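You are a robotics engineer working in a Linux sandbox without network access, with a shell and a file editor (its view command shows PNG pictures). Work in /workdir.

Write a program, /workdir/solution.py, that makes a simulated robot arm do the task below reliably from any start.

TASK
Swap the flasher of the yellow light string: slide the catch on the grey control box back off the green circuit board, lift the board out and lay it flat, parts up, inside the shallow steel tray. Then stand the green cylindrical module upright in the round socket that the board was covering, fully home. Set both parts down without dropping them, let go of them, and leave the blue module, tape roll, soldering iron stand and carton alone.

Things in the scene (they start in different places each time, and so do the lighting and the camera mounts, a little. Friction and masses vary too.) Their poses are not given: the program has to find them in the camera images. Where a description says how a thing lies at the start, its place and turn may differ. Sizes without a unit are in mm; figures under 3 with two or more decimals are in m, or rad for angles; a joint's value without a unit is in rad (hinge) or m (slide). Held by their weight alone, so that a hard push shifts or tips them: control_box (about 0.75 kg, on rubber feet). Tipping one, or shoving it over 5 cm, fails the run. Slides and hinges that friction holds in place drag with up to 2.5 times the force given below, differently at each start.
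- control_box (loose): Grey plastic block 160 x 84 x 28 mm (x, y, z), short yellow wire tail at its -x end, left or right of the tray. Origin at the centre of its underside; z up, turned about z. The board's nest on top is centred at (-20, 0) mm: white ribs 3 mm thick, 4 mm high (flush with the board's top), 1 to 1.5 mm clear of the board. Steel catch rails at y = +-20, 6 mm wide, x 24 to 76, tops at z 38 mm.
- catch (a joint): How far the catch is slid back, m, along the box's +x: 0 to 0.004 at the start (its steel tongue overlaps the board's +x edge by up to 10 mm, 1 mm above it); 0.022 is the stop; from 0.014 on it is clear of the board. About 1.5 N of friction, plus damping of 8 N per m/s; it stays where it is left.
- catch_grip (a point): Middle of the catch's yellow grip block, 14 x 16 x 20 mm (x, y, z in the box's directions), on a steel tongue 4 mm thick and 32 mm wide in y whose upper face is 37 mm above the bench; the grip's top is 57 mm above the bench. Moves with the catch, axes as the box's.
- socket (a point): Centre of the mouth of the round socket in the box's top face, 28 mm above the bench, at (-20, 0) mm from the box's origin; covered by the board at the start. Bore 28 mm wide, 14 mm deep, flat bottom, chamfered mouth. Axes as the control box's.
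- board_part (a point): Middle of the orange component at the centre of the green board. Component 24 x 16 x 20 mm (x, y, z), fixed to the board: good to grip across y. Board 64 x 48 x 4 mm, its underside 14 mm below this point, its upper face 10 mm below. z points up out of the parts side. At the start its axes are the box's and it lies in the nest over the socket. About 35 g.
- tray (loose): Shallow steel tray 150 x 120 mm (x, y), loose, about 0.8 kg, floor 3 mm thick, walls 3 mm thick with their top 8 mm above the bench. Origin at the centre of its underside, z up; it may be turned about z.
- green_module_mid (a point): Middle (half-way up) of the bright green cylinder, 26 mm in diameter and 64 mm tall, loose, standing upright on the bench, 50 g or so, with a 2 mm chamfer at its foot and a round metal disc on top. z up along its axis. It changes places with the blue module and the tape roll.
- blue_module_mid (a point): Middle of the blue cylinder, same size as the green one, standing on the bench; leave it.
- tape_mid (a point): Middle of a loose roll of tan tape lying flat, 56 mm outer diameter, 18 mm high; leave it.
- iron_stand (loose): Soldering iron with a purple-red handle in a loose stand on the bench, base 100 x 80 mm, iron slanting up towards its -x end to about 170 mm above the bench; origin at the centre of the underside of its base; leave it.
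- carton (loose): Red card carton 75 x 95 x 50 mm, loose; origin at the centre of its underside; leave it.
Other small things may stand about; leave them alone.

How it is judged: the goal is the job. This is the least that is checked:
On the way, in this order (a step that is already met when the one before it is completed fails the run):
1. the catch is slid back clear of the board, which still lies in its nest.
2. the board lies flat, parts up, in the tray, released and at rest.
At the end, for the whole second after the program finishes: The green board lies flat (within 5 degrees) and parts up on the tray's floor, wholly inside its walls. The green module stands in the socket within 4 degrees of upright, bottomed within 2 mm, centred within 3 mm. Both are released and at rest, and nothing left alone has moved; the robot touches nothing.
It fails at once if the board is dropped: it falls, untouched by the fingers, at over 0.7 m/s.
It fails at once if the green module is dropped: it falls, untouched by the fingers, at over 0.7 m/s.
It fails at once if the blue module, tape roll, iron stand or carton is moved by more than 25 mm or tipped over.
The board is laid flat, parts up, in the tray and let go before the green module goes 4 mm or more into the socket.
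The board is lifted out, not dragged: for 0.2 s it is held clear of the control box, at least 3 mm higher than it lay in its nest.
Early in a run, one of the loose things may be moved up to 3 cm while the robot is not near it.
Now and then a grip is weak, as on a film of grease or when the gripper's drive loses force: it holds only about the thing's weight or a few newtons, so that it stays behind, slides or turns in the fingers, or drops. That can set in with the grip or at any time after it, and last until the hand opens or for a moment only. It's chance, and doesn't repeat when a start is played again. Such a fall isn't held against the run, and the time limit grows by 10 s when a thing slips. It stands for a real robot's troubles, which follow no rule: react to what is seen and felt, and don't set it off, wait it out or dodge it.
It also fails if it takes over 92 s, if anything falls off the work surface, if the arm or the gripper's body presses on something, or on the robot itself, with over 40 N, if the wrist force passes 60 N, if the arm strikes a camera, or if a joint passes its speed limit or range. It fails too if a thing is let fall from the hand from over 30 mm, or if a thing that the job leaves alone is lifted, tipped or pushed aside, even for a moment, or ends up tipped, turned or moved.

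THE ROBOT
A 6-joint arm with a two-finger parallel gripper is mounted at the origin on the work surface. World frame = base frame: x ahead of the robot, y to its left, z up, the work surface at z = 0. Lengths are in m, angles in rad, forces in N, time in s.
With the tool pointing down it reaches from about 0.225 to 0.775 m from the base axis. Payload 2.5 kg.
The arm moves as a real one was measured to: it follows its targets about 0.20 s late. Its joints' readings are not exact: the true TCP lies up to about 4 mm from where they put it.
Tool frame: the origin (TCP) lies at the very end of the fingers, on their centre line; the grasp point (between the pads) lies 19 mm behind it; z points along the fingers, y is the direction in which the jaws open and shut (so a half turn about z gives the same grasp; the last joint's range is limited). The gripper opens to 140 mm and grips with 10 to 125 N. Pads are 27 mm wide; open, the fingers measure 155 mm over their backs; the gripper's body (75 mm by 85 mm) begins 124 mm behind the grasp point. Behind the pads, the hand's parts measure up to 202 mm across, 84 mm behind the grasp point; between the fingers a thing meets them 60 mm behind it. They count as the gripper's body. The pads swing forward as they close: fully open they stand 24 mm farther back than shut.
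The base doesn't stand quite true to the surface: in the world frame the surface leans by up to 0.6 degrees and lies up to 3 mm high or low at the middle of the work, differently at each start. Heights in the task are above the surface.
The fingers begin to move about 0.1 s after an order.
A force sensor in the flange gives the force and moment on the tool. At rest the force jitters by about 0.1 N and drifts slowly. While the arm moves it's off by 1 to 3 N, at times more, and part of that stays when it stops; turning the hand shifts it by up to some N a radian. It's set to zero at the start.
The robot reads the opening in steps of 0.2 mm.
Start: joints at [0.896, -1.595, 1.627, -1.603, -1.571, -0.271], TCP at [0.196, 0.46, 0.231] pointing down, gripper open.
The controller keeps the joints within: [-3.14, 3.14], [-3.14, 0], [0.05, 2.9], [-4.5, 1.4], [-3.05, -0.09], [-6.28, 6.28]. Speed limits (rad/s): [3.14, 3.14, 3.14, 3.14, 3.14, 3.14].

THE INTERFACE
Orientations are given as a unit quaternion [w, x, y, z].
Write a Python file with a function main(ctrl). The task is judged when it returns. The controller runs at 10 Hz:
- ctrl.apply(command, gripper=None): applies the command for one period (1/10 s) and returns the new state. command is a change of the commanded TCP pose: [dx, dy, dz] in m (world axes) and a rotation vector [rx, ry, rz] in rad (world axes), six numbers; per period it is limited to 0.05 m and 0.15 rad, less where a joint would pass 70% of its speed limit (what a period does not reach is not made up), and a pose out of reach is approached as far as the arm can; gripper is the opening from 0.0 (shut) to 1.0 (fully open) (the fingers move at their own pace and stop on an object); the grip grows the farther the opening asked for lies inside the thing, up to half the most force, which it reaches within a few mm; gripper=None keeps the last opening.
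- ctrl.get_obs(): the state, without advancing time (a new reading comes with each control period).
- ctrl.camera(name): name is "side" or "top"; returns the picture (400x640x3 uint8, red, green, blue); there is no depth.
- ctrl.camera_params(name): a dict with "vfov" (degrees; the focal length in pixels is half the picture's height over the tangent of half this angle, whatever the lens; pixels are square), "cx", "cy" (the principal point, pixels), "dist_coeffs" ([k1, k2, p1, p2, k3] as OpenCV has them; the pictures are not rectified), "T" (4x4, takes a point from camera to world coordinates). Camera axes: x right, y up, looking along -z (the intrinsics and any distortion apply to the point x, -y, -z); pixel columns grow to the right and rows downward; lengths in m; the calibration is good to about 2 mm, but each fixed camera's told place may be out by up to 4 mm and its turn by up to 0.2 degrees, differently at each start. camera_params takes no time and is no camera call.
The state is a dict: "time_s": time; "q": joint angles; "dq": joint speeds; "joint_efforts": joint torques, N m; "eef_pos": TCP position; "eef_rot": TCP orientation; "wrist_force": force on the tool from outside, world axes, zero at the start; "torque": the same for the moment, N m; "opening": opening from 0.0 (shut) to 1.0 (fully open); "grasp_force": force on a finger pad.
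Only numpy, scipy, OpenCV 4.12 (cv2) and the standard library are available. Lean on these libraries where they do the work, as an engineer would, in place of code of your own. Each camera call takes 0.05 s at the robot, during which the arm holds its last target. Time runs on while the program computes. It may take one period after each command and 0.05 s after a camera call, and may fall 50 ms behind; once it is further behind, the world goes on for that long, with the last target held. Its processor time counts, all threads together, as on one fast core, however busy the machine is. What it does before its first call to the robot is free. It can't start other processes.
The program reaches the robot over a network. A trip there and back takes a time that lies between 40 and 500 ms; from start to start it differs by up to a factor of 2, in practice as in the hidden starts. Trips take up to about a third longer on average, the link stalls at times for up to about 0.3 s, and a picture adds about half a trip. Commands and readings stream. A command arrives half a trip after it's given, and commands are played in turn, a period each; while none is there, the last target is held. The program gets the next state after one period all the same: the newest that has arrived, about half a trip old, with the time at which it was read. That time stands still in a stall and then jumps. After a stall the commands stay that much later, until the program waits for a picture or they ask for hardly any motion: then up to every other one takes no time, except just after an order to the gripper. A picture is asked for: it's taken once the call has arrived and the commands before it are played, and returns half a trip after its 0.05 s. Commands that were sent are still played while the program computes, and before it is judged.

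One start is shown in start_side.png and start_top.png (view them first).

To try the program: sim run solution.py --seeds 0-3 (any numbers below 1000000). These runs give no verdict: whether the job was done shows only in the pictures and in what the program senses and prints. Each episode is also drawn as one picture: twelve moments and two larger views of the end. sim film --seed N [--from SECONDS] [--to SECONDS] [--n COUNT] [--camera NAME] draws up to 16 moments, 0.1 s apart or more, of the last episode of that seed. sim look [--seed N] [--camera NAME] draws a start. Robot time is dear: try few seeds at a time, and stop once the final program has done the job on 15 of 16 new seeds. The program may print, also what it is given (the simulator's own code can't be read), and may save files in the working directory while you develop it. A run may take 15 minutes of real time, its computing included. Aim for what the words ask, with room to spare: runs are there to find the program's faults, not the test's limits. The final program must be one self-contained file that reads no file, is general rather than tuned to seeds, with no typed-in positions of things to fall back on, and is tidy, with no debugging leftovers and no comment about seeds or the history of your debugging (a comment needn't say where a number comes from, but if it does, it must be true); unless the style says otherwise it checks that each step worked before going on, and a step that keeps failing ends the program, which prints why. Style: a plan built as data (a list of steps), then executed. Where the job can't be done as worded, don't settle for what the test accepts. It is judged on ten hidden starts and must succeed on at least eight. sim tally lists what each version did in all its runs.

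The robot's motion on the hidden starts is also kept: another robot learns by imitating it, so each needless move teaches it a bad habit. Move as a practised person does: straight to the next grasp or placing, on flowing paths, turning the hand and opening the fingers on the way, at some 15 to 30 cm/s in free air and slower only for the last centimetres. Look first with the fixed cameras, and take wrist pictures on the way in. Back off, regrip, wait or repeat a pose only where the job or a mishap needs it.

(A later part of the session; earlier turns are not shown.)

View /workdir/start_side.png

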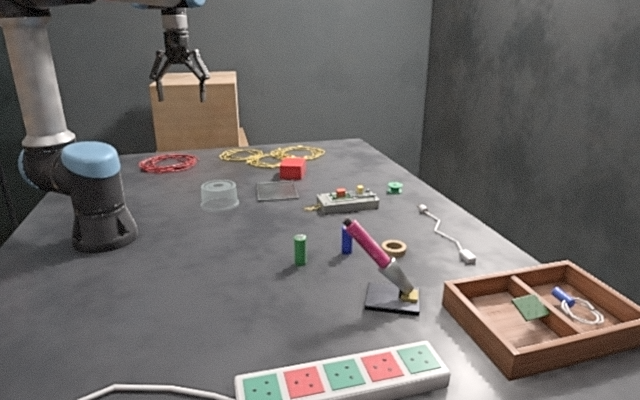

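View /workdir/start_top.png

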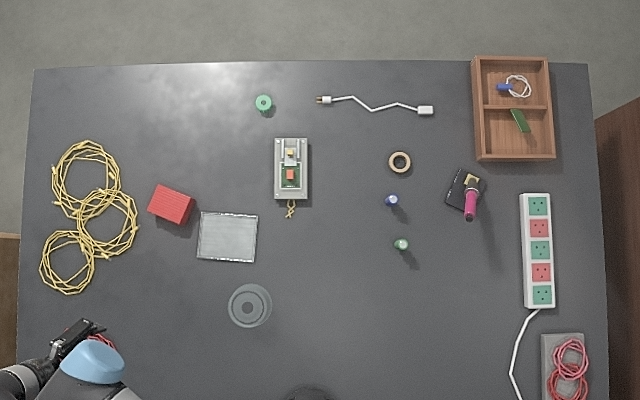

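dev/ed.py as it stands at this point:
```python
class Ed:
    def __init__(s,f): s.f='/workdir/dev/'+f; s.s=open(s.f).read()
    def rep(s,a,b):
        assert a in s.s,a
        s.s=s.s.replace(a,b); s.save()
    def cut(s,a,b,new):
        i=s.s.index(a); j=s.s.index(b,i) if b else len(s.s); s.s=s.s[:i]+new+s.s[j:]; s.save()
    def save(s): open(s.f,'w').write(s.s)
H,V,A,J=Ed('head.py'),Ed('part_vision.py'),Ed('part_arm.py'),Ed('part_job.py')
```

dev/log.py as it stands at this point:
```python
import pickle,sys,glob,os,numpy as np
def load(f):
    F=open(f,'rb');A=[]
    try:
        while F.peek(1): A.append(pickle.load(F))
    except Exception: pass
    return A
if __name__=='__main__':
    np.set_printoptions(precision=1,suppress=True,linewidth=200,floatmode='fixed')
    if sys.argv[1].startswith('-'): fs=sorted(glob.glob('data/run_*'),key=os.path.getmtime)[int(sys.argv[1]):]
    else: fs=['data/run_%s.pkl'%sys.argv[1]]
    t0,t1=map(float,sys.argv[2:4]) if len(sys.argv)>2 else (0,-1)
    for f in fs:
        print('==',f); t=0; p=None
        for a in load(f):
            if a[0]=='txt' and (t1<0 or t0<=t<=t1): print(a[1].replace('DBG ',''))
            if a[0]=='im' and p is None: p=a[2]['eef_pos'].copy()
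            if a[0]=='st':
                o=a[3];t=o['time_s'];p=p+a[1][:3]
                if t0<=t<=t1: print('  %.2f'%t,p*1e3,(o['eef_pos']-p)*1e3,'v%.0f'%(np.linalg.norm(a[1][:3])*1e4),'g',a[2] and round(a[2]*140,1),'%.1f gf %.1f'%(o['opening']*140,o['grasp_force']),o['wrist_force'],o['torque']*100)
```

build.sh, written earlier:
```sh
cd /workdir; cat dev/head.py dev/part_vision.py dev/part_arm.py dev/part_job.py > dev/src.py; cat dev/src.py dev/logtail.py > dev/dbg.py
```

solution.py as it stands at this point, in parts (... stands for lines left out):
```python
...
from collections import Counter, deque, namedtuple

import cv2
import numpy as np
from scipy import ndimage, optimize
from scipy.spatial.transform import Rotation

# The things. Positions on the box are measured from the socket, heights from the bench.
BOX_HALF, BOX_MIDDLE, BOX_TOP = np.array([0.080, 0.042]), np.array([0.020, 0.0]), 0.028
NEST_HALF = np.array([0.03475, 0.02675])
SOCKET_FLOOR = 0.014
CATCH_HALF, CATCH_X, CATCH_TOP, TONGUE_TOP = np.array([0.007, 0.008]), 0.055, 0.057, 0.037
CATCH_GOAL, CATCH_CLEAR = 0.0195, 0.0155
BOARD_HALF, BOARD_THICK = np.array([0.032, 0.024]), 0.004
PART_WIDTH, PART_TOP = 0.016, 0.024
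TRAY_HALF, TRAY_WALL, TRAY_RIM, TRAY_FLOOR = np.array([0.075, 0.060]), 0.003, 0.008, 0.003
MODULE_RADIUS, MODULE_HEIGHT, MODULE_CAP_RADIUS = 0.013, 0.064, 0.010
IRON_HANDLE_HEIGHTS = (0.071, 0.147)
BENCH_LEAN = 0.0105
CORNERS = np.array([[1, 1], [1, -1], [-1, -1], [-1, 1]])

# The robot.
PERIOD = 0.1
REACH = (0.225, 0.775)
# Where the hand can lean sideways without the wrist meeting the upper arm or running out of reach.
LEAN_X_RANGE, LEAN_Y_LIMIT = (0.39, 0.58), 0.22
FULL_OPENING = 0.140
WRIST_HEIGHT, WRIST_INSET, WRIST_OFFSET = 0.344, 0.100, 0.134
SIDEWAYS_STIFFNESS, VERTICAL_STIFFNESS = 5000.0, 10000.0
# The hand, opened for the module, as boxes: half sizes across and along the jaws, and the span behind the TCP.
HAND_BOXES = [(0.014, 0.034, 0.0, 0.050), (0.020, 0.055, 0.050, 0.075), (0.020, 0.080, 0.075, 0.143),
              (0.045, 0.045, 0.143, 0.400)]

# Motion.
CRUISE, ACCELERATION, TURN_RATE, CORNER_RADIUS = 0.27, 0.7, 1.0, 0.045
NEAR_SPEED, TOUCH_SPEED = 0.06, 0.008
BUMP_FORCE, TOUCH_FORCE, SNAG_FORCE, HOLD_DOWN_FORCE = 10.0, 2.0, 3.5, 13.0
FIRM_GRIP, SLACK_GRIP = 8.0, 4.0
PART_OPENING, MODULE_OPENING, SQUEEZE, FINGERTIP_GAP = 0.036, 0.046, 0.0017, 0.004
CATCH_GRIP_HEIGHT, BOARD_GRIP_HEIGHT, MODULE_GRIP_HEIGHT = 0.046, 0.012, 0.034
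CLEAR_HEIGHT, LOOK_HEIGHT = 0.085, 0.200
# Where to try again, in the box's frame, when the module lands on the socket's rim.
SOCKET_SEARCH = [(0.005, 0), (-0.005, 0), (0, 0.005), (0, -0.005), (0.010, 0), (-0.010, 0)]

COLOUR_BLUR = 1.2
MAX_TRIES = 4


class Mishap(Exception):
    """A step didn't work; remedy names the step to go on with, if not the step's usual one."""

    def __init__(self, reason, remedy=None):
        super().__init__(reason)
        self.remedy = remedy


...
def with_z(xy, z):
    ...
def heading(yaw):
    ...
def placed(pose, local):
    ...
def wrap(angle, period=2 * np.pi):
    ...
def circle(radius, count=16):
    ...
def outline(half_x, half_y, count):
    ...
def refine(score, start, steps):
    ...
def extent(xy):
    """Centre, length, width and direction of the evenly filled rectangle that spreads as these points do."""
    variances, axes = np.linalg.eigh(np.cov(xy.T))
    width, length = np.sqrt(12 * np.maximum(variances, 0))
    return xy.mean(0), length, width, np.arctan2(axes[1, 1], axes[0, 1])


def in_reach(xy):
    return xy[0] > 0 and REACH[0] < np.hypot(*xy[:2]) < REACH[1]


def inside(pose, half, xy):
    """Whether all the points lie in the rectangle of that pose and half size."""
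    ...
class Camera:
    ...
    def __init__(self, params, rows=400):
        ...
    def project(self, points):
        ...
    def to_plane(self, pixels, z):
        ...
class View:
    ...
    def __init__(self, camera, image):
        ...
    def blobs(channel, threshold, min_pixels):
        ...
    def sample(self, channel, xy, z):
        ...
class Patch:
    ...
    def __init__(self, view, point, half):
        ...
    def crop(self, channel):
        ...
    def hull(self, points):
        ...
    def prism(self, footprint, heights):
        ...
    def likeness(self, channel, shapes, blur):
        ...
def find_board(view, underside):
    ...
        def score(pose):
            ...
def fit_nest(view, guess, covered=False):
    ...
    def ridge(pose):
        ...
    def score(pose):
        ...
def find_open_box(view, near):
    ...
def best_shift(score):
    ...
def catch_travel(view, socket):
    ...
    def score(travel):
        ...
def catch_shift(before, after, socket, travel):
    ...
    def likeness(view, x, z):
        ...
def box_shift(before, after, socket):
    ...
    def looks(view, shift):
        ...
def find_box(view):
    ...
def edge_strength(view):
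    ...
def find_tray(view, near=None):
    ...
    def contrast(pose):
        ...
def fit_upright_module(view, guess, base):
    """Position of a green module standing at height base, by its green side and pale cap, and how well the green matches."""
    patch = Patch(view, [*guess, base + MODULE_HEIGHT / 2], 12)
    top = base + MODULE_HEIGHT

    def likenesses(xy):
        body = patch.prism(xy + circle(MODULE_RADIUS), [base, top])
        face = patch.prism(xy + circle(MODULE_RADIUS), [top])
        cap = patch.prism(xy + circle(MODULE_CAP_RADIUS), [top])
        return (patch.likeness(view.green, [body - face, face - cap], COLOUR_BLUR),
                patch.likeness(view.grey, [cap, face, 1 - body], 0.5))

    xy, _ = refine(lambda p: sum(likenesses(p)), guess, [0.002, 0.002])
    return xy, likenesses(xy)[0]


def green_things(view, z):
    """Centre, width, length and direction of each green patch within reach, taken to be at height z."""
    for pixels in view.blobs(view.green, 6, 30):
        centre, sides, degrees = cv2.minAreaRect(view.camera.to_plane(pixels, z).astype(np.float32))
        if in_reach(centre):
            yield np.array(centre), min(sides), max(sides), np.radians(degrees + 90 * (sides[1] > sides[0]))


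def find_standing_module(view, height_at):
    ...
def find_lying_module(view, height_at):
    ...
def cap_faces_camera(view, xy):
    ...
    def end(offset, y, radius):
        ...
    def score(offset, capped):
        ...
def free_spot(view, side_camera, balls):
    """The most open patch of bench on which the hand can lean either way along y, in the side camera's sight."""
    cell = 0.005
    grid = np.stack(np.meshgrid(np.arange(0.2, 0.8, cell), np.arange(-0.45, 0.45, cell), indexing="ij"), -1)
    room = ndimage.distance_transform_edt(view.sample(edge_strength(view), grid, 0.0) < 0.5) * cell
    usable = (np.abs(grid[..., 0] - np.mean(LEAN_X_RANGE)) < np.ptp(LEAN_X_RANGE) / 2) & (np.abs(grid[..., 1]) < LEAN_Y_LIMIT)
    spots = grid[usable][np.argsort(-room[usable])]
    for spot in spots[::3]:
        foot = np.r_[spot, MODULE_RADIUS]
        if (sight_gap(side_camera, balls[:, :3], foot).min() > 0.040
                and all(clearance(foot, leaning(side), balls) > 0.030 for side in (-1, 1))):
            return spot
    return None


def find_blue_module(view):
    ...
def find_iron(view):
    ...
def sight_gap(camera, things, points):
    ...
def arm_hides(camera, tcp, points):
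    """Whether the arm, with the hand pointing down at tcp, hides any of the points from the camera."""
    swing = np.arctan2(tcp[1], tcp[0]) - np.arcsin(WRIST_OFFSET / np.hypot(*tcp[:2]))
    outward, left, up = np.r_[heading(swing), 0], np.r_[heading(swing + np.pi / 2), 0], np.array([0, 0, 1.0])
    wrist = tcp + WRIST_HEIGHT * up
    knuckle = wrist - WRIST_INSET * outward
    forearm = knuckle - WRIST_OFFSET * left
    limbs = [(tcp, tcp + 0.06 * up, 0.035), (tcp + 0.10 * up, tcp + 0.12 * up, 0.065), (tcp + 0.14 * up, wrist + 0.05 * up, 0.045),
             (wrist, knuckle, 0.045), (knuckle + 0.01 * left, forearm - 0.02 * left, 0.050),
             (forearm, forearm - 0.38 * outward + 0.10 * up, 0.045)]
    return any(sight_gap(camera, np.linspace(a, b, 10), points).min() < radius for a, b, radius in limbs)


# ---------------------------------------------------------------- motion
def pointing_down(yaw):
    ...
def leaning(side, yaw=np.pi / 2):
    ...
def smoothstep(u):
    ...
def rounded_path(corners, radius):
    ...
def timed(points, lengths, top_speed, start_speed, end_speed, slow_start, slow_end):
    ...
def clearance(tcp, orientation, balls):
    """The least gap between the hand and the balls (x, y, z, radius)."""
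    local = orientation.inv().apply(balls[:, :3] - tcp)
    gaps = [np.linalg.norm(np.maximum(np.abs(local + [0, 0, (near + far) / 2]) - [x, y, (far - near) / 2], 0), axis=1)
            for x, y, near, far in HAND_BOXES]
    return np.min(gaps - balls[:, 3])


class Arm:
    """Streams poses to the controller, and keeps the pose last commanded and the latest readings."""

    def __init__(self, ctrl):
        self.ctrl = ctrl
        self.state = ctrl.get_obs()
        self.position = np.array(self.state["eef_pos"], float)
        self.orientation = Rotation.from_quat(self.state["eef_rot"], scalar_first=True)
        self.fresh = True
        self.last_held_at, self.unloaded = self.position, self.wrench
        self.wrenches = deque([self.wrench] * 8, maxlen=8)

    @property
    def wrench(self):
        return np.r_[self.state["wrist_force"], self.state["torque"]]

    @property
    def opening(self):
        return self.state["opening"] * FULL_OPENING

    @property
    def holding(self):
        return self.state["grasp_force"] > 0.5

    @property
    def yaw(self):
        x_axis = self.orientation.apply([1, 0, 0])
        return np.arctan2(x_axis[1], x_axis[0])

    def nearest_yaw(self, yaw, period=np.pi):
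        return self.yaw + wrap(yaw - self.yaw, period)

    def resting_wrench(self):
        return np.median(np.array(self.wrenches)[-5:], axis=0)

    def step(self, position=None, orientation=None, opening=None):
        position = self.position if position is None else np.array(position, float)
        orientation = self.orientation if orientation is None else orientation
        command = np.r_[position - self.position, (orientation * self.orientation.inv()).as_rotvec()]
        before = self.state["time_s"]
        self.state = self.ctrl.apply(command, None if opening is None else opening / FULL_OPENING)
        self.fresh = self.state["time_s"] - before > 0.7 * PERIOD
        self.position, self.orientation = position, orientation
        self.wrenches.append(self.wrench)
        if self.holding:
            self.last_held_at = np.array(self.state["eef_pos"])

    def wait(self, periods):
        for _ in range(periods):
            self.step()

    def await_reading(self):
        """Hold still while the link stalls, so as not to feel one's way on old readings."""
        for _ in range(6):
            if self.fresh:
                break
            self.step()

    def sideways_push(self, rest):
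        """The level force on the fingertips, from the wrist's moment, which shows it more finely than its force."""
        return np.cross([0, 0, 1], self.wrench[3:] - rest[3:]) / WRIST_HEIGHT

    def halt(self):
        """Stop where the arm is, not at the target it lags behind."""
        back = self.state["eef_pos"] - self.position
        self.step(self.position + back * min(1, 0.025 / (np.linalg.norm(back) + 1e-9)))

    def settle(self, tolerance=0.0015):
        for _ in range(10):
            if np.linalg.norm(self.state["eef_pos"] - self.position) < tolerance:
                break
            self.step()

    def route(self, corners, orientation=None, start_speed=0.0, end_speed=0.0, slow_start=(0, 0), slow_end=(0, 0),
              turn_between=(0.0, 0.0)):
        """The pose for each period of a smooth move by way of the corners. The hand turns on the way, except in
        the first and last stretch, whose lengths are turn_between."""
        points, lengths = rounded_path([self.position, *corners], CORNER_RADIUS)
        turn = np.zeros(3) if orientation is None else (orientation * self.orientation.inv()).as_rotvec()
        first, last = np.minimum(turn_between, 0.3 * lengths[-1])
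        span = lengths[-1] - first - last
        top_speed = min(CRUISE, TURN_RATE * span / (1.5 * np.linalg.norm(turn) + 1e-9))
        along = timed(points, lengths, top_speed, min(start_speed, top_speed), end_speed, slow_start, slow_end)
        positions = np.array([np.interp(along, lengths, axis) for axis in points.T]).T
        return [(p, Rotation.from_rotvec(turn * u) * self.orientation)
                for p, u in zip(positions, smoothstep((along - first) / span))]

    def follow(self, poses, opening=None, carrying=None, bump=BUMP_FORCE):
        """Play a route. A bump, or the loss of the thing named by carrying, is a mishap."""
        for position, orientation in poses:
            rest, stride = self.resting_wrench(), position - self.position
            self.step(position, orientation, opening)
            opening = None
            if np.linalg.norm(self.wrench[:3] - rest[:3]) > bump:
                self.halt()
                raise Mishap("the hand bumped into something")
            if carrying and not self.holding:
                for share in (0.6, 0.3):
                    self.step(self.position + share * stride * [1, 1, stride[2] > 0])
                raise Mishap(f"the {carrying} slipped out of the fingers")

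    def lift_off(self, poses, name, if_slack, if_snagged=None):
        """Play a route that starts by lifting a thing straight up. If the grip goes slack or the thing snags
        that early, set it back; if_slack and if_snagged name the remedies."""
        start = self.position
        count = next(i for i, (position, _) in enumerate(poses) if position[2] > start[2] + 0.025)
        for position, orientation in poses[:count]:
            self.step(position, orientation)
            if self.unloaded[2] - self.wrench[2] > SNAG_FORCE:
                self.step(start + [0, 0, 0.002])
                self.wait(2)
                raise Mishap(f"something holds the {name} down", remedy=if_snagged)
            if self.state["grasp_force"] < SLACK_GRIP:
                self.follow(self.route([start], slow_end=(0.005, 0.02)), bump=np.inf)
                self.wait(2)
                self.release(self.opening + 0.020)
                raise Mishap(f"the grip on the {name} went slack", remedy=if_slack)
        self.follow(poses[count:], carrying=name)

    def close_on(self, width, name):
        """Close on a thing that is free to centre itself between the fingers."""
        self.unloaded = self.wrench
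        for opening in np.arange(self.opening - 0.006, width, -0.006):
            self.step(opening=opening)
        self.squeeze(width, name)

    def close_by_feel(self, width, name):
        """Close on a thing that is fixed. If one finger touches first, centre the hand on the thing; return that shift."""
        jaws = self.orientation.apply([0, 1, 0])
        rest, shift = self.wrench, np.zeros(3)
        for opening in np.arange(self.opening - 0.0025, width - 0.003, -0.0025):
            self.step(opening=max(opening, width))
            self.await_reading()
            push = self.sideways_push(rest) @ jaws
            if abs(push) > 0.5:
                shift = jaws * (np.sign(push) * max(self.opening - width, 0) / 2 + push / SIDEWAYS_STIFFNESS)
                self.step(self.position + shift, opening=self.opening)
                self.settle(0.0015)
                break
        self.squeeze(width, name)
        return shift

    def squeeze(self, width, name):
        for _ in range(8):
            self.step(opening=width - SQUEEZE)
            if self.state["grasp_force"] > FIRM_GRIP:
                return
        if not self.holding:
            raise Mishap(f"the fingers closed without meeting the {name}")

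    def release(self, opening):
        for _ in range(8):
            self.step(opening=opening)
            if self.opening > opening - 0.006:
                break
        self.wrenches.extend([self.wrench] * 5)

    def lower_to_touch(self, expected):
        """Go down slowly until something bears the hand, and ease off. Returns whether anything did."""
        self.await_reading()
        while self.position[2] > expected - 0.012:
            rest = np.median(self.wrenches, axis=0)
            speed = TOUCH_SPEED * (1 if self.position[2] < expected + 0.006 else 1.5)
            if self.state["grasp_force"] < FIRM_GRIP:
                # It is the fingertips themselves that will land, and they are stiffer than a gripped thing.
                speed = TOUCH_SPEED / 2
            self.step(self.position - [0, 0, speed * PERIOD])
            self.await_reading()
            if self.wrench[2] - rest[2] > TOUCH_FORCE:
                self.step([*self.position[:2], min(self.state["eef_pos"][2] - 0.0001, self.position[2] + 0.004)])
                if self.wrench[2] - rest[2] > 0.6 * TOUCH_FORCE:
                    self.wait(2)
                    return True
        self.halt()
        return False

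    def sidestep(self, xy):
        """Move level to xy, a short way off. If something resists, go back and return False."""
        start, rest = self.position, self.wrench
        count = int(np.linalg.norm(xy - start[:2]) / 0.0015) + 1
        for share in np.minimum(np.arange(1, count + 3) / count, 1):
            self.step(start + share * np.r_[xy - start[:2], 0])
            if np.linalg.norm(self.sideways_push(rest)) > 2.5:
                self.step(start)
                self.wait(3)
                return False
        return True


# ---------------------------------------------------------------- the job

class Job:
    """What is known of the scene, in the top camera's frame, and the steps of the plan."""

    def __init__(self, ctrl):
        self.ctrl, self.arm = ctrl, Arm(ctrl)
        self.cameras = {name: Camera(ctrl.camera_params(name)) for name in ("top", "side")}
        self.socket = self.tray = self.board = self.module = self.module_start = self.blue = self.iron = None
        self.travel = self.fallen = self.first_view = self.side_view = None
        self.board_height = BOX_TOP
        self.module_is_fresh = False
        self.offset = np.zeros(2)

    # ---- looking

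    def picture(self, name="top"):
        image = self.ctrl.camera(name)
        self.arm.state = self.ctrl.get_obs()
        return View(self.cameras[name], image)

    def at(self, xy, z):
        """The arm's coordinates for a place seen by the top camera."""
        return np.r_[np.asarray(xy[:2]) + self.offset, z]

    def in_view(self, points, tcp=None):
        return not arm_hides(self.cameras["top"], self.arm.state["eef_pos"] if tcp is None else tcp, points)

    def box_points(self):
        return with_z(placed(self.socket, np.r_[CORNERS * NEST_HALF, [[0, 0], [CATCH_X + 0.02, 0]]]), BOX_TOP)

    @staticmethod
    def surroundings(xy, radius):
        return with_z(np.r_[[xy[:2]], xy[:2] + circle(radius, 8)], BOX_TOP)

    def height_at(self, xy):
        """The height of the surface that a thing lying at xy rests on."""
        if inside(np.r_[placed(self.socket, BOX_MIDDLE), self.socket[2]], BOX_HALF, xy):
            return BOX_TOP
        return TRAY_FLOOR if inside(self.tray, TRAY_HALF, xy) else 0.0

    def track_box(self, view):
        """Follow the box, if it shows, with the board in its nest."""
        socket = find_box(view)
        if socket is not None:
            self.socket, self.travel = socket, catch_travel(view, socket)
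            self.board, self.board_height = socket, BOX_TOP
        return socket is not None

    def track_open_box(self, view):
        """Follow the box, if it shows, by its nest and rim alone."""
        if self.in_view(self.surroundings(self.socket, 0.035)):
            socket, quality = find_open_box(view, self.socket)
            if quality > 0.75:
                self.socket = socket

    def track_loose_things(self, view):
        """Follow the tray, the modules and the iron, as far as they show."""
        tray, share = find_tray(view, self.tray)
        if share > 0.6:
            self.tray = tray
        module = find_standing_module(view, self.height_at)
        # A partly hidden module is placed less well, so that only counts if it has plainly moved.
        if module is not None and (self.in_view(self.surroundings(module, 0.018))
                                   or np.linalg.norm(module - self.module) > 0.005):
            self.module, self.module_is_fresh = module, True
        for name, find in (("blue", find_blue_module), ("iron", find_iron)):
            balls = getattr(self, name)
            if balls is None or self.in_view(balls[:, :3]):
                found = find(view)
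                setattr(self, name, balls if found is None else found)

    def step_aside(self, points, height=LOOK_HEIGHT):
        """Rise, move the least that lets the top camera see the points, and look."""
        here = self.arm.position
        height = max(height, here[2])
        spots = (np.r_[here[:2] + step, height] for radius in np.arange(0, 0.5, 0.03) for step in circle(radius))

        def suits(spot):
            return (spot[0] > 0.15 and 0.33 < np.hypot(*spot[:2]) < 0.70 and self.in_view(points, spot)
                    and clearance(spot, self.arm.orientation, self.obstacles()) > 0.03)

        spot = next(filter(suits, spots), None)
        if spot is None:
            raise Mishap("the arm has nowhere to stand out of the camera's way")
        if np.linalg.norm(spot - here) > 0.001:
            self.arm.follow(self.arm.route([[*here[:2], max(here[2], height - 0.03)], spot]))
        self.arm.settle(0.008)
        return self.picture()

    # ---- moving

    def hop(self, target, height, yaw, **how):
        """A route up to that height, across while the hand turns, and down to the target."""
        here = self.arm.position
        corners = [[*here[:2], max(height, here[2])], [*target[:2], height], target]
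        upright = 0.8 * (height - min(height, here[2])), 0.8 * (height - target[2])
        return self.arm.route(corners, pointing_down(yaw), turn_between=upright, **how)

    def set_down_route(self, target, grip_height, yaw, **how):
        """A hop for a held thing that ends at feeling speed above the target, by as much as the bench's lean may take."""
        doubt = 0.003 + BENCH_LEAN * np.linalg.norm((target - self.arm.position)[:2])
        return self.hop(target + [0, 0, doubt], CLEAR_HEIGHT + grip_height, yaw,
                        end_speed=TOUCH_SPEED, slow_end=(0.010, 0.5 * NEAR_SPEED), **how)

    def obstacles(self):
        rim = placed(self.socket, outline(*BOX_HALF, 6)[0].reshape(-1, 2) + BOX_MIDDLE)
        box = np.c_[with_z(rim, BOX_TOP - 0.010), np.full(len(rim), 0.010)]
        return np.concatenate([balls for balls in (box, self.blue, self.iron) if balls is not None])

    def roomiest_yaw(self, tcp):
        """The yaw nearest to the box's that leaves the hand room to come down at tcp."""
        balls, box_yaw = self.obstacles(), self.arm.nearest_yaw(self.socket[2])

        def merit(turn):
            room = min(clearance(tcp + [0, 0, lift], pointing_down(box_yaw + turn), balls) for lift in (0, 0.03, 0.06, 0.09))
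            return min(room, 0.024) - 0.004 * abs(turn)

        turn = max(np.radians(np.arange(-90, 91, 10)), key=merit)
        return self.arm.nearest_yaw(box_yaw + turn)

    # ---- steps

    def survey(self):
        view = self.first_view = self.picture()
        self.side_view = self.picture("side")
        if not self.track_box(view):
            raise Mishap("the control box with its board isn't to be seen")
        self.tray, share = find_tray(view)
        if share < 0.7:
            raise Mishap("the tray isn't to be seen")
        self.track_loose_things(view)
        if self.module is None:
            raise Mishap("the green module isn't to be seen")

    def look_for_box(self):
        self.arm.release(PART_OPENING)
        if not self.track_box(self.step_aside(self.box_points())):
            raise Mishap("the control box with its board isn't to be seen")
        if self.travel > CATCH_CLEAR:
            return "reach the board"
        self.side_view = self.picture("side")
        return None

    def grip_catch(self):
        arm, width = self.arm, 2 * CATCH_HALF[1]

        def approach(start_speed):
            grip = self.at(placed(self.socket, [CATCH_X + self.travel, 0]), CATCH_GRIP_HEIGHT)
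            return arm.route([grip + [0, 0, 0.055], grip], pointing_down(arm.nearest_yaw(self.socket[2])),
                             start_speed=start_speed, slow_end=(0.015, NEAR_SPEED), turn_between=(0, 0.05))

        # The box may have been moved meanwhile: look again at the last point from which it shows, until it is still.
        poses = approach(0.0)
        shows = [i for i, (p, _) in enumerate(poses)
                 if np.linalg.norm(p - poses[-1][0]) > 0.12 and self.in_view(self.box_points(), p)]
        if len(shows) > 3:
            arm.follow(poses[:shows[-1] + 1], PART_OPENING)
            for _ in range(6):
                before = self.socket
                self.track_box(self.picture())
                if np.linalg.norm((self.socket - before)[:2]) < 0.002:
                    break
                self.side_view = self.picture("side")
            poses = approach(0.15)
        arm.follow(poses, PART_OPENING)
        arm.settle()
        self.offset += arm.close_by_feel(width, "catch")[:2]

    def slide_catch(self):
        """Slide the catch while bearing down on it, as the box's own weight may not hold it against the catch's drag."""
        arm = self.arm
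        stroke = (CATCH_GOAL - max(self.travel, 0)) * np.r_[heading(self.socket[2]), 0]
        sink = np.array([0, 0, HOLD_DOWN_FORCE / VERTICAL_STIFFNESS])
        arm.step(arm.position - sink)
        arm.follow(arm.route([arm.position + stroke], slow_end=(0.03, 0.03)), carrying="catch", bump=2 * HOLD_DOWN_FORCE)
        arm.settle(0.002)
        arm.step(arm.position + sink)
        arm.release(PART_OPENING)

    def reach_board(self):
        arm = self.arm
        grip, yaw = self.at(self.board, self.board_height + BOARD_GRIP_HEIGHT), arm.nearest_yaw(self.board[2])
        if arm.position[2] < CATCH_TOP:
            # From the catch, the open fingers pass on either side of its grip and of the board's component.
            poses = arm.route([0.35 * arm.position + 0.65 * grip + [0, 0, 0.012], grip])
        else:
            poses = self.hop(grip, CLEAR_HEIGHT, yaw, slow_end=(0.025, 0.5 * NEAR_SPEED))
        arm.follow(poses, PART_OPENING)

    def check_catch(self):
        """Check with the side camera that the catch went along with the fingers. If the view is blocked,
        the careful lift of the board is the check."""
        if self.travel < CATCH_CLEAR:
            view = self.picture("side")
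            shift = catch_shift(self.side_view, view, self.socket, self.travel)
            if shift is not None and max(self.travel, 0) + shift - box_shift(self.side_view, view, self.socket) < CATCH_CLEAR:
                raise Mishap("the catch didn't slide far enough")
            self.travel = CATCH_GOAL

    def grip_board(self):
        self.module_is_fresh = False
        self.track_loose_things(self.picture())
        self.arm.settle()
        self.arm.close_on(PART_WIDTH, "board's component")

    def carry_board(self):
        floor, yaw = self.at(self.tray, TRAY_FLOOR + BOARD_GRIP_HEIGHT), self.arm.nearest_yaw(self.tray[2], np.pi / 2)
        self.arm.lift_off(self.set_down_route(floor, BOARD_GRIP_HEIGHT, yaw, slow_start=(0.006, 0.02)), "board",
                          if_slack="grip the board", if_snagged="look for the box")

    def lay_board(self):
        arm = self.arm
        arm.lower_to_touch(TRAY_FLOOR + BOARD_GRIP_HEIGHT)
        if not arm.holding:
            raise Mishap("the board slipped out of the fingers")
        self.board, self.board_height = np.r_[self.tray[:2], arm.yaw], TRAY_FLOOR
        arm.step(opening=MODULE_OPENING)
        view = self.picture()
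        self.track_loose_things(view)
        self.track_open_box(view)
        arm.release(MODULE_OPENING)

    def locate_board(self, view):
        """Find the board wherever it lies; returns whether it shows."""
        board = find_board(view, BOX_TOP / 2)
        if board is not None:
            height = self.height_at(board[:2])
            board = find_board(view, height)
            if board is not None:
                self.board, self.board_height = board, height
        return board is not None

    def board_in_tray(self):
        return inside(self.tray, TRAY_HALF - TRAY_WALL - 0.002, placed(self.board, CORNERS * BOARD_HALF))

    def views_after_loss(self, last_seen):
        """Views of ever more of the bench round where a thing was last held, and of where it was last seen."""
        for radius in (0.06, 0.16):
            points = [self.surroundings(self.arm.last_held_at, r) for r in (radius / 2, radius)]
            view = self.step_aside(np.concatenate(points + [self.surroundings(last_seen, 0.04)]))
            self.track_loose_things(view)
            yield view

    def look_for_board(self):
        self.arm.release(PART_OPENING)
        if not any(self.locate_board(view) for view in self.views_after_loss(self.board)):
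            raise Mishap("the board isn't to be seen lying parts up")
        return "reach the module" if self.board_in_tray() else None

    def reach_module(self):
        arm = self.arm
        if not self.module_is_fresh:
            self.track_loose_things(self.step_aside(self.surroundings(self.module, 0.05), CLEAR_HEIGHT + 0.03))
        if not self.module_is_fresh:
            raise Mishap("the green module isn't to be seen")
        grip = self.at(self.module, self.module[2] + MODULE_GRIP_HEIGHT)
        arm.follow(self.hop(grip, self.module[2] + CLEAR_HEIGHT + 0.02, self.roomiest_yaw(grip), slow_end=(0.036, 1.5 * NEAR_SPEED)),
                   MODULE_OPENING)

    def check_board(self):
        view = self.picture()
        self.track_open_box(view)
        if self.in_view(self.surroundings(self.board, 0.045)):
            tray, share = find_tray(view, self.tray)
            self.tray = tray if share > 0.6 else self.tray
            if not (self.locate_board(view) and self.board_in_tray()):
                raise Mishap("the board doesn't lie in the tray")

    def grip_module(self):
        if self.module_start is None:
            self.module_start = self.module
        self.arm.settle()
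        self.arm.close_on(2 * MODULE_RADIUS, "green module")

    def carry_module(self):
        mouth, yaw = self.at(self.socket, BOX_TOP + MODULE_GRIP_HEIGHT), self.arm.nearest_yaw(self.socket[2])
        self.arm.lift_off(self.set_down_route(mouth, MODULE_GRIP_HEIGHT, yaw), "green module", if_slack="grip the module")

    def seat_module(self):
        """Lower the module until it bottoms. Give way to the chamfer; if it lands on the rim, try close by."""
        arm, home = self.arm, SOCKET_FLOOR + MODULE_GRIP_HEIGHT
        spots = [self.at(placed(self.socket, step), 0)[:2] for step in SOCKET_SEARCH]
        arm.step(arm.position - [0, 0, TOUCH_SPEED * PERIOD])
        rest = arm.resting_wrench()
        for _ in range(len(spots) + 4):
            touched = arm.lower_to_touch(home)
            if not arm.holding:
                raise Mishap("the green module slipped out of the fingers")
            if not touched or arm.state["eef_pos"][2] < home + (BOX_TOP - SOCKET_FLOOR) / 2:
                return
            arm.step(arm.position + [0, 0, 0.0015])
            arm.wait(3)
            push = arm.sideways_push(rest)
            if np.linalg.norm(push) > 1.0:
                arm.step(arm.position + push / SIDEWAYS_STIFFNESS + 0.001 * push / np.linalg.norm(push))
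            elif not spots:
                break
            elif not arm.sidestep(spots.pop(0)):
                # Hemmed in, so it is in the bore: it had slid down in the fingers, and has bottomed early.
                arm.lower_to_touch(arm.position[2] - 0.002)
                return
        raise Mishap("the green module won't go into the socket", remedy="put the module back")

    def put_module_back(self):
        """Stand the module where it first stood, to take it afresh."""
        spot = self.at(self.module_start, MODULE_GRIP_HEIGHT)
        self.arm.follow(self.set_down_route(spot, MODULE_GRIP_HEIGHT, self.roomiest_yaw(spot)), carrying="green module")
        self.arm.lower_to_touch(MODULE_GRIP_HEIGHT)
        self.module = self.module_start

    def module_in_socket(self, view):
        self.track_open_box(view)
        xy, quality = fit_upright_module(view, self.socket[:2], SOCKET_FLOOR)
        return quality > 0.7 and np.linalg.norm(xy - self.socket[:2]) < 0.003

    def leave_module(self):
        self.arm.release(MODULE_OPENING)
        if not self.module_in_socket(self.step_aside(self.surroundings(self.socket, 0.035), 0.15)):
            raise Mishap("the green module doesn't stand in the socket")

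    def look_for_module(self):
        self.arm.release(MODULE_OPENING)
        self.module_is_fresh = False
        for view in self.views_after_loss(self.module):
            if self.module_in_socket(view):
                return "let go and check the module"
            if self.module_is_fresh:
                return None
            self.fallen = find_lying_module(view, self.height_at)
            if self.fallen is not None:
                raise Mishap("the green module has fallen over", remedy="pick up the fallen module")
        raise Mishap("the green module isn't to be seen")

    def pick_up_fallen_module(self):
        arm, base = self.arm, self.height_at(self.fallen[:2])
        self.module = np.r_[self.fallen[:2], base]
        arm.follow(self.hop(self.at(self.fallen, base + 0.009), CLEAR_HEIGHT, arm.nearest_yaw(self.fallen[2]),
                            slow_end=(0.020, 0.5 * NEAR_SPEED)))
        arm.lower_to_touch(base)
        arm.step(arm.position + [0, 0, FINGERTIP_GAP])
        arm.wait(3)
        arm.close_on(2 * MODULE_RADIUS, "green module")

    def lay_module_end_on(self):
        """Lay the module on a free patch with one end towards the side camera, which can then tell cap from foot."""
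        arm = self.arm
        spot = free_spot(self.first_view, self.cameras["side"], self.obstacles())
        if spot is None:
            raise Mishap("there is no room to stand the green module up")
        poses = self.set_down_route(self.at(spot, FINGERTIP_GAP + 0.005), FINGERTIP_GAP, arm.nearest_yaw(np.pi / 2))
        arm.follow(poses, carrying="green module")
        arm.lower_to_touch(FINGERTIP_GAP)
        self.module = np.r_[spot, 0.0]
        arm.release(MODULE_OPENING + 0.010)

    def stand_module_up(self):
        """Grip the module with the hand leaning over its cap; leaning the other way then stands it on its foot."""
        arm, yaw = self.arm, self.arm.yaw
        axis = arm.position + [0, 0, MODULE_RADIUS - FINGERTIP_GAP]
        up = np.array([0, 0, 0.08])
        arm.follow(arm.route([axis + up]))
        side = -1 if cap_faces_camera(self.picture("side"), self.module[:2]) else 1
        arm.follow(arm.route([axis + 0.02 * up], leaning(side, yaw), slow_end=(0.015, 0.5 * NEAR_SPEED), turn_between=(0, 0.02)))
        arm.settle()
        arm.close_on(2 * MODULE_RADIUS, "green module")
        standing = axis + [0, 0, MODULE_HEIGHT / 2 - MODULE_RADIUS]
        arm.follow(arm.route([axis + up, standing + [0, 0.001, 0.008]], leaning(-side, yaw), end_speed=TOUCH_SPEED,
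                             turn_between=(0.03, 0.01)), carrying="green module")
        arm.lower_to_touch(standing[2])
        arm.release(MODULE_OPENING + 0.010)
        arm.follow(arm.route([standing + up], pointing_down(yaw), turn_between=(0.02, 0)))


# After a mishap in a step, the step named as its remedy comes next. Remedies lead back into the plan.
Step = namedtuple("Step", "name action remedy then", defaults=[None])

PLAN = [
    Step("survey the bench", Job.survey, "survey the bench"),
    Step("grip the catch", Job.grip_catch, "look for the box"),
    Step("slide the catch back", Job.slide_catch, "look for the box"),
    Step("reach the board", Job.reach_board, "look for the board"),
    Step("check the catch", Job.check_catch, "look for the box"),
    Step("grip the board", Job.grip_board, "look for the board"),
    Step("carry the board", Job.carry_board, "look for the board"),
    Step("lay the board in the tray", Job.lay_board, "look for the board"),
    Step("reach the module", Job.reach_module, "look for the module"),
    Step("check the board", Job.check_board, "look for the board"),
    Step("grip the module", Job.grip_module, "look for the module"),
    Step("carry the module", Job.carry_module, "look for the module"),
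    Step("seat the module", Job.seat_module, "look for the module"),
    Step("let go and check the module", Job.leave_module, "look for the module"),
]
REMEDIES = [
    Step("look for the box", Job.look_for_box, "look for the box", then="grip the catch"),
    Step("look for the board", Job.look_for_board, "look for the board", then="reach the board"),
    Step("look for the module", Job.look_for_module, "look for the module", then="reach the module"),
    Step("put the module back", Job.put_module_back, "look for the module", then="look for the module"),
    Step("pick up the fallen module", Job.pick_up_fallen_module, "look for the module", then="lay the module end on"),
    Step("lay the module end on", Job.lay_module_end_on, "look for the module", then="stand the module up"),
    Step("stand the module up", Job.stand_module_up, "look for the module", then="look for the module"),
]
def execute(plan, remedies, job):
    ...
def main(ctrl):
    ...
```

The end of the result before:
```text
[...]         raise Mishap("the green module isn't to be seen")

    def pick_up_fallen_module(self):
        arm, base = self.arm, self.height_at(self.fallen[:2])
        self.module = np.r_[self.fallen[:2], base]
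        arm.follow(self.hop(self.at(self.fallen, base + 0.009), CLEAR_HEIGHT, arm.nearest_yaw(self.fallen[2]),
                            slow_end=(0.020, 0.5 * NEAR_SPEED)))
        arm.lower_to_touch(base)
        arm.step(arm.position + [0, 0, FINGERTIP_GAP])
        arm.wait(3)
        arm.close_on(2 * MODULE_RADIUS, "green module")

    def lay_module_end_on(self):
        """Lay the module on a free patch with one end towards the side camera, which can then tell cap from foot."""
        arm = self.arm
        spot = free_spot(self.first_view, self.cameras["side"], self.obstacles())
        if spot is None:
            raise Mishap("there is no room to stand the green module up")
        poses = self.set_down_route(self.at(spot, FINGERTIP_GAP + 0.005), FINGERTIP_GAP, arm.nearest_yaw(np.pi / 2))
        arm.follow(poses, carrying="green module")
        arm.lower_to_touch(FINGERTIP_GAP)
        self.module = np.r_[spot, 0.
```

```bash
cd /workdir/dev; python3 - <<'E'
from ed import *
H.cut("# The things.","class Mishap",'''# The things. Positions on the box are measured from the socket, heights from the bench.
BOX_HALF, BOX_MIDDLE, BOX_TOP = np.array([0.080, 0.042]), np.array([0.020, 0.0]), 0.028
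NEST_HALF = np.array([0.03475, 0.02675])  # to the middle of the ribs
SOCKET_FLOOR = 0.014
CATCH_HALF, CATCH_X, CATCH_TOP, TONGUE_TOP = np.array([0.007, 0.008]), 0.055, 0.057, 0.037
CATCH_GOAL, CATCH_CLEAR = 0.0195, 0.0155  # the travel aimed at, and the least that is accepted
BOARD_HALF, BOARD_THICK = np.array([0.032, 0.024]), 0.004
PART_WIDTH, PART_TOP = 0.016, 0.024  # the board's component; its top is measured from the board's underside
TRAY_HALF, TRAY_WALL, TRAY_RIM, TRAY_FLOOR = np.array([0.075, 0.060]), 0.003, 0.008, 0.003
MODULE_RADIUS, MODULE_HEIGHT, MODULE_CAP_RADIUS = 0.013, 0.064, 0.010
IRON_HANDLE_HEIGHTS = (0.071, 0.147)
BENCH_LEAN = np.radians(0.6)
CORNERS = np.array([[1, 1], [1, -1], [-1, -1], [-1, 1]])

# The robot.
PERIOD = 0.1
REACH = (0.225, 0.775)
FULL_OPENING = 0.140
WRIST_HEIGHT, WRIST_INSET, WRIST_OFFSET = 0.344, 0.100, 0.134
SIDEWAYS_STIFFNESS, VERTICAL_STIFFNESS = 5000.0, 10000.0  # N/m
# The hand, opened for the module, as boxes: half sizes across and along the jaws, and the span behind the TCP.
HAND_BOXES = [(0.014, 0.034, 0.0, 0.050), (0.020, 0.055, 0.050, 0.075), (0.020, 0.080, 0.075, 0.143),
              (0.045, 0.045, 0.143, 0.400)]
# Where the hand can lean sideways without the wrist meeting the upper arm or running out of reach.
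LEAN_X_RANGE, LEAN_Y_LIMIT = (0.39, 0.58), 0.22

# Moving and gripping.
CRUISE, NEAR_SPEED, TOUCH_SPEED = 0.27, 0.06, 0.008
ACCELERATION, TURN_RATE, CORNER_RADIUS = 0.7, 1.0, 0.045
BUMP_FORCE, TOUCH_FORCE, SNAG_FORCE, HOLD_DOWN_FORCE = 10.0, 2.0, 3.5, 13.0
PART_OPENING, MODULE_OPENING = 0.036, 0.046
SQUEEZE, FIRM_GRIP = 0.0017, 8.0  # how far the fingers are asked inside a thing; the least pad force of a sound grip
CATCH_GRIP_HEIGHT, BOARD_GRIP_HEIGHT, MODULE_GRIP_HEIGHT = 0.046, 0.012, 0.034  # TCP above the box's or part's base
FINGERTIP_GAP = 0.004  # TCP above the bench when gripping a module that lies on its side
CLEAR_HEIGHT, LOOK_HEIGHT = 0.085, 0.200
# Where to try again, in the box's frame, when the module lands on the socket's rim.
SOCKET_SEARCH = [(0.005, 0), (-0.005, 0), (0, 0.005), (0, -0.005), (0.010, 0), (-0.010, 0)]

COLOUR_BLUR = 1.2  # pixels
MAX_TRIES = 4


''')
V.rep("    return xy[0] > 0 and REACH[0] < np.hypot(*xy[:2]) < REACH[1]","    return xy[0] > 0 and REACH[0] < np.hypot(*xy[:2]) < REACH[1] + 0.03")
V.rep("def in_reach","def in_work_area"); V.rep("in_reach(","in_work_area(")
V.rep("each green patch within reach,","each green patch in the work area,")
V.rep("Position of a green module standing at height base, by its green side and pale cap, and how well the green matches.","Position of a green module standing at height base, by its side and cap, and how well the green matches.")
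V.rep("    usable = (np.abs(grid[..., 0] - np.mean(LEAN_X_RANGE)) < np.ptp(LEAN_X_RANGE) / 2) & (np.abs(grid[..., 1]) < LEAN_Y_LIMIT)","    x, y = grid[..., 0], grid[..., 1]\n    usable = (x > LEAN_X_RANGE[0]) & (x < LEAN_X_RANGE[1]) & (np.abs(y) < LEAN_Y_LIMIT)")
V.cut("    limbs = [","    return any(sight",'''    limbs = [(tcp, tcp + 0.06 * up, 0.035),
             (tcp + 0.10 * up, tcp + 0.12 * up, 0.065),
             (tcp + 0.14 * up, wrist + 0.05 * up, 0.045),
             (wrist, knuckle, 0.045),
             (knuckle + 0.01 * left, forearm - 0.02 * left, 0.050),
             (forearm, forearm - 0.38 * outward + 0.10 * up, 0.045)]
''')
A.rep('''Close on a thing that is fixed. If one finger touches first, centre the hand on the thing; return that shift.''','''Close on a fixed thing. If one finger touches first, centre the hand on the thing; returns that shift.''')
A.rep('''    @property
    def holding(self):
        return self.state["grasp_force"] > 0.5
''','''    @property
    def pad_force(self):
        return self.state["grasp_force"]

    @property
    def holding(self):
        return self.pad_force > 0.5
''')
A.rep('self.state["grasp_force"] < SLACK_GRIP','self.pad_force < FIRM_GRIP')
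A.rep("if self.unloaded[2] -","if if_snagged and self.unloaded[2] -")
A.rep('''        """Play a route that starts by lifting a thing straight up. If the grip goes slack or the thing snags
        that early, set it back; if_slack and if_snagged name the remedies."""''','''        """Play a route that starts by lifting a thing straight up. If the grip goes slack that early, or the
        thing is one that can snag and does, set it back; if_slack and if_snagged name the remedies."""''')
A.cut("    def squeeze","    def release",'''    def squeeze(self, width, name):
        for _ in range(5):
            self.step(opening=width - SQUEEZE)
            self.await_reading()
            if self.pad_force > FIRM_GRIP:
                break
        self.least_pad_force = self.pad_force
        if not self.holding:
            raise Mishap(f"the fingers closed without meeting the {name}")

''')
A.rep("        if self.holding:\n            self.last_held_at","        self.least_pad_force = min(self.least_pad_force, self.pad_force)\n        if self.holding:\n            self.last_held_at")
A.rep("        self.last_held_at, self.unloaded = self.position, self.wrench\n","        self.last_held_at, self.unloaded, self.least_pad_force = self.position, self.wrench, 0.0\n")
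A.rep('''            if self.state["grasp_force"] < FIRM_GRIP:
''','''            if self.pad_force < FIRM_GRIP and self.position[2] < expected + 0.010:
''')
J.rep('''        if module is not None and (self.in_view(self.surroundings(module, 0.018))''','''        if module is not None and (self.module is None or self.in_view(self.surroundings(module, 0.018))''')
J.cut("    def slide_catch","    def reach_board",'''    def slide_catch(self):
        """Slide the catch while bearing down on it, as the box's weight may not hold it against the catch's drag."""
        arm = self.arm
        stroke = (CATCH_GOAL - max(self.travel, 0)) * np.r_[heading(self.socket[2]), 0]
        sink = np.array([0, 0, HOLD_DOWN_FORCE / VERTICAL_STIFFNESS])
        arm.step(arm.position - sink)
        poses = arm.route([arm.position + stroke], slow_end=(0.03, 0.03))
        arm.follow(poses, carrying="catch", bump=2 * HOLD_DOWN_FORCE)
        arm.settle(0.002)
        arm.step(arm.position + sink)
        self.slid_firmly = arm.least_pad_force > FIRM_GRIP
        arm.release(PART_OPENING)

''')
J.cut("    def check_catch","    def grip_board",'''    def check_catch(self):
        """Check with the side camera that the catch slid, and not the fingers or the box. If its view is blocked,
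        a firm grip throughout will do: the careful lift of the board is a second check."""
        if self.travel > CATCH_CLEAR:
            return
        view = self.picture("side")
        shift = catch_shift(self.side_view, view, self.socket, self.travel)
        if shift is None:
            if not self.slid_firmly:
                raise Mishap("the catch may have slipped in the fingers")
        elif max(self.travel, 0) + shift - box_shift(self.side_view, view, self.socket) < CATCH_CLEAR:
            raise Mishap("the catch didn't slide far enough")
        self.travel = CATCH_GOAL

''')
J.rep("        self.module_is_fresh = False\n        self.offset","        self.module_is_fresh = self.slid_firmly = False\n        self.offset")
J.rep("A hop for a held thing that ends at feeling speed above the target, by as much as the bench's lean may take.","A hop for a held thing that ends at feeling speed, above the target by what the bench's lean may take.")
J.rep("            room = min(clearance(tcp + [0, 0, lift], pointing_down(box_yaw + turn), balls) for lift in (0, 0.03, 0.06, 0.09))","            hand = pointing_down(box_yaw + turn)\n            room = min(clearance(tcp + [0, 0, lift], hand, balls) for lift in (0, 0.03, 0.06, 0.09))")
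J.cut("        arm.follow(self.hop(grip, self.module[2]","    def check_board",'''        height = self.module[2] + CLEAR_HEIGHT + 0.02
        arm.follow(self.hop(grip, height, self.roomiest_yaw(grip), slow_end=(0.036, 1.5 * NEAR_SPEED)), MODULE_OPENING)

''')
J.rep('''        self.arm.lift_off(self.set_down_route(mouth, MODULE_GRIP_HEIGHT, yaw), "green module", if_slack="grip the module")''','''        poses = self.set_down_route(mouth, MODULE_GRIP_HEIGHT, yaw)
        self.arm.lift_off(poses, "green module", if_slack="grip the module")''')
J.rep("leaning(side, yaw), slow_end=(0.015, 0.5 * NEAR_SPEED), turn_between=(0, 0.02)))","leaning(side, yaw), slow_end=(0.015, 0.5 * NEAR_SPEED),\n                             turn_between=(0, 0.02)))")
J.rep("standing + [0, 0.001, 0.008]","standing + [0, 0, 0.008]")
E
cd ..; sh dev/build.sh;  awk 'length>120{print FILENAME":"NR": "length}' solution.py
(cat dev/src.py dev/inj.py; cat <<'E'
_once(Job,'carry the board',lambda j,o:loose(j,o,lambda d:d[2]>.003,.0157))
_once(Job,'carry the module',lambda j,o:loose(j,o,lambda d:d[2]>.003,.0256))
_once(Job,'carry the module',shifted([.02,.012]),skip=1)
E
cat dev/logtail.py) > dev/inj1.py
(cat dev/src.py dev/inj.py; echo "_once(Job,'carry the module',topple(-1,2.0))"; cat dev/logtail.py) > dev/inj2.py
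sim run dev/inj1.py --seeds 11-11; sim run dev/inj2.py --seeds 0-0; python3 dev/log.py -2 | grep -v -E '^(feel|standing|bore|t=)'
```

```text
seed 11: ran (29.8 s, 0.44 s of it while the program computed)
  peaks (forces smoothed over 0.04 s; joint_speed as a share of its limit): {'wrist_N': 20.08, 'joint_speed': 0.46}
  printed:
    /workdir/data/run_4040239.pkl
    Step 'carry the board' failed: the grip on the board went slack.
    Done: the board lies in the tray and the green module stands in the socket.
seed 11 drawn, picture: /workdir/pics/film_23_11.png
1 run
seed 0: ran (61.99 s, 0.32 s of it while the program computed)
  peaks (forces smoothed over 0.04 s; joint_speed as a share of its limit): {'wrist_N': 36.86, 'joint_speed': 0.48}
  printed:
    /workdir/data/run_4170013.pkl
    Step 'carry the board' failed: the grip on the board went slack.
    Step 'carry the module' failed: INJECTED topple.
    Step 'look for the module' failed: the green module has fallen over.
    Done: the board lies in the tray and the green module stands in the socket.
seed 0 drawn, picture: /workdir/pics/film_24_0.png
1 run
== data/run_4040239.pkl
0.0 survey the bench
box [0.4993 0.0847 5.8584] 0.0035625
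0.2 grip the catch
box [0.4992 0.0848 5.8584] 0.0036875
offset [0.0019 0.0043]
5.3 slide the catch back
6.6 reach the board
7.3 check the catch
catch_shift 0.0045 0.0024 0.98 0.0158 0.98
box_shift 0.0002 0.92
7.5 grip the board
8.2 carry the board
Step 'carry the board' failed: the grip on the board went slack.
9.8 grip the board
10.5 carry the board
12.8 lay the board in the tray
lay 0.0006459475954656811 17.724465429782867
14.6 reach the module
yaw -0.17453292519943295 0.023301868299202267 0.021306823335068097
18.0 check the board
openbox [ 0.     -0.0002 -0.0035] 0.9115395
board [ 0.0011 -0.0019  1.5534]
18.3 grip the module
19.1 carry the module
22.0 seat the module
seat True -0.002033010869641541 6.380865499377251
26.6 let go and check the module
openbox [-0.      0.      0.0016] 0.9001401
final [ 0.0003 -0.0001] 0.9500357404321749
Done: the board lies in the tray and the green module stands in the socket.
== data/run_4170013.pkl
0.0 survey the bench
box [0.5139 0.0058 5.8462] 0.0036875
0.2 grip the catch
box [0.5139 0.0057 5.8457] 0.0036875
offset [-0.001  -0.0021]
5.4 slide the catch back
6.7 reach the board
7.4 check the catch
catch_shift -0.0035 0.0037 0.98 0.0164 0.97
box_shift -0.0009 0.7
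7.5 grip the board
8.3 carry the board
Step 'carry the board' failed: the grip on the board went slack.
9.6 grip the board
10.3 carry the board
13.2 lay the board in the tray
lay 0.0023130231329952095 19.211646616458893
openbox [ 0.0002  0.0002 -0.002 ] 0.95425063
14.6 reach the module
yaw -1.0471975511965976 0.01981120979521361 -0.009756783402162171
18.2 check the board
openbox [-0.      0.     -0.0018] 0.96802914
board [ 0.0006 -0.0004 -1.5419]
18.4 grip the module
19.0 carry the module
Step 'carry the module' failed: INJECTED topple.
26.1 look for the module
openbox [-0.    -0.     0.001] 0.9735889
final [-0.003  -0.0008] 0.47684721500173877
Step 'look for the module' failed: the green module has fallen over.
27.9 pick up the fallen module
33.4 lay the module end on
spot [0.44 0.18] [0.0922]
37.5 stand the module up
cap 0.9763606670266711 0.9357641769795995
49.2 look for the module
openbox [-0.0001 -0.0001 -0.0012] 0.6319303
final [-0.0034 -0.0007] 0.2871227344327679
50.9 reach the module
yaw 0.0 0.024 0.024
53.5 check the board
openbox [-0.0002 -0.0001  0.0024] 0.6696871
board [ 0.0002 -0.0008 -1.5354]
53.6 grip the module
54.3 carry the module
56.4 seat the module
seat True -0.0005138919335913733 18.975443355739117
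58.9 let go and check the module
openbox [ 0.0001  0.     -0.0023] 0.924951
final [-0.0008 -0.0003] 0.9286217648165485
Done: the board lies in the tray and the green module stands in the socket.
```

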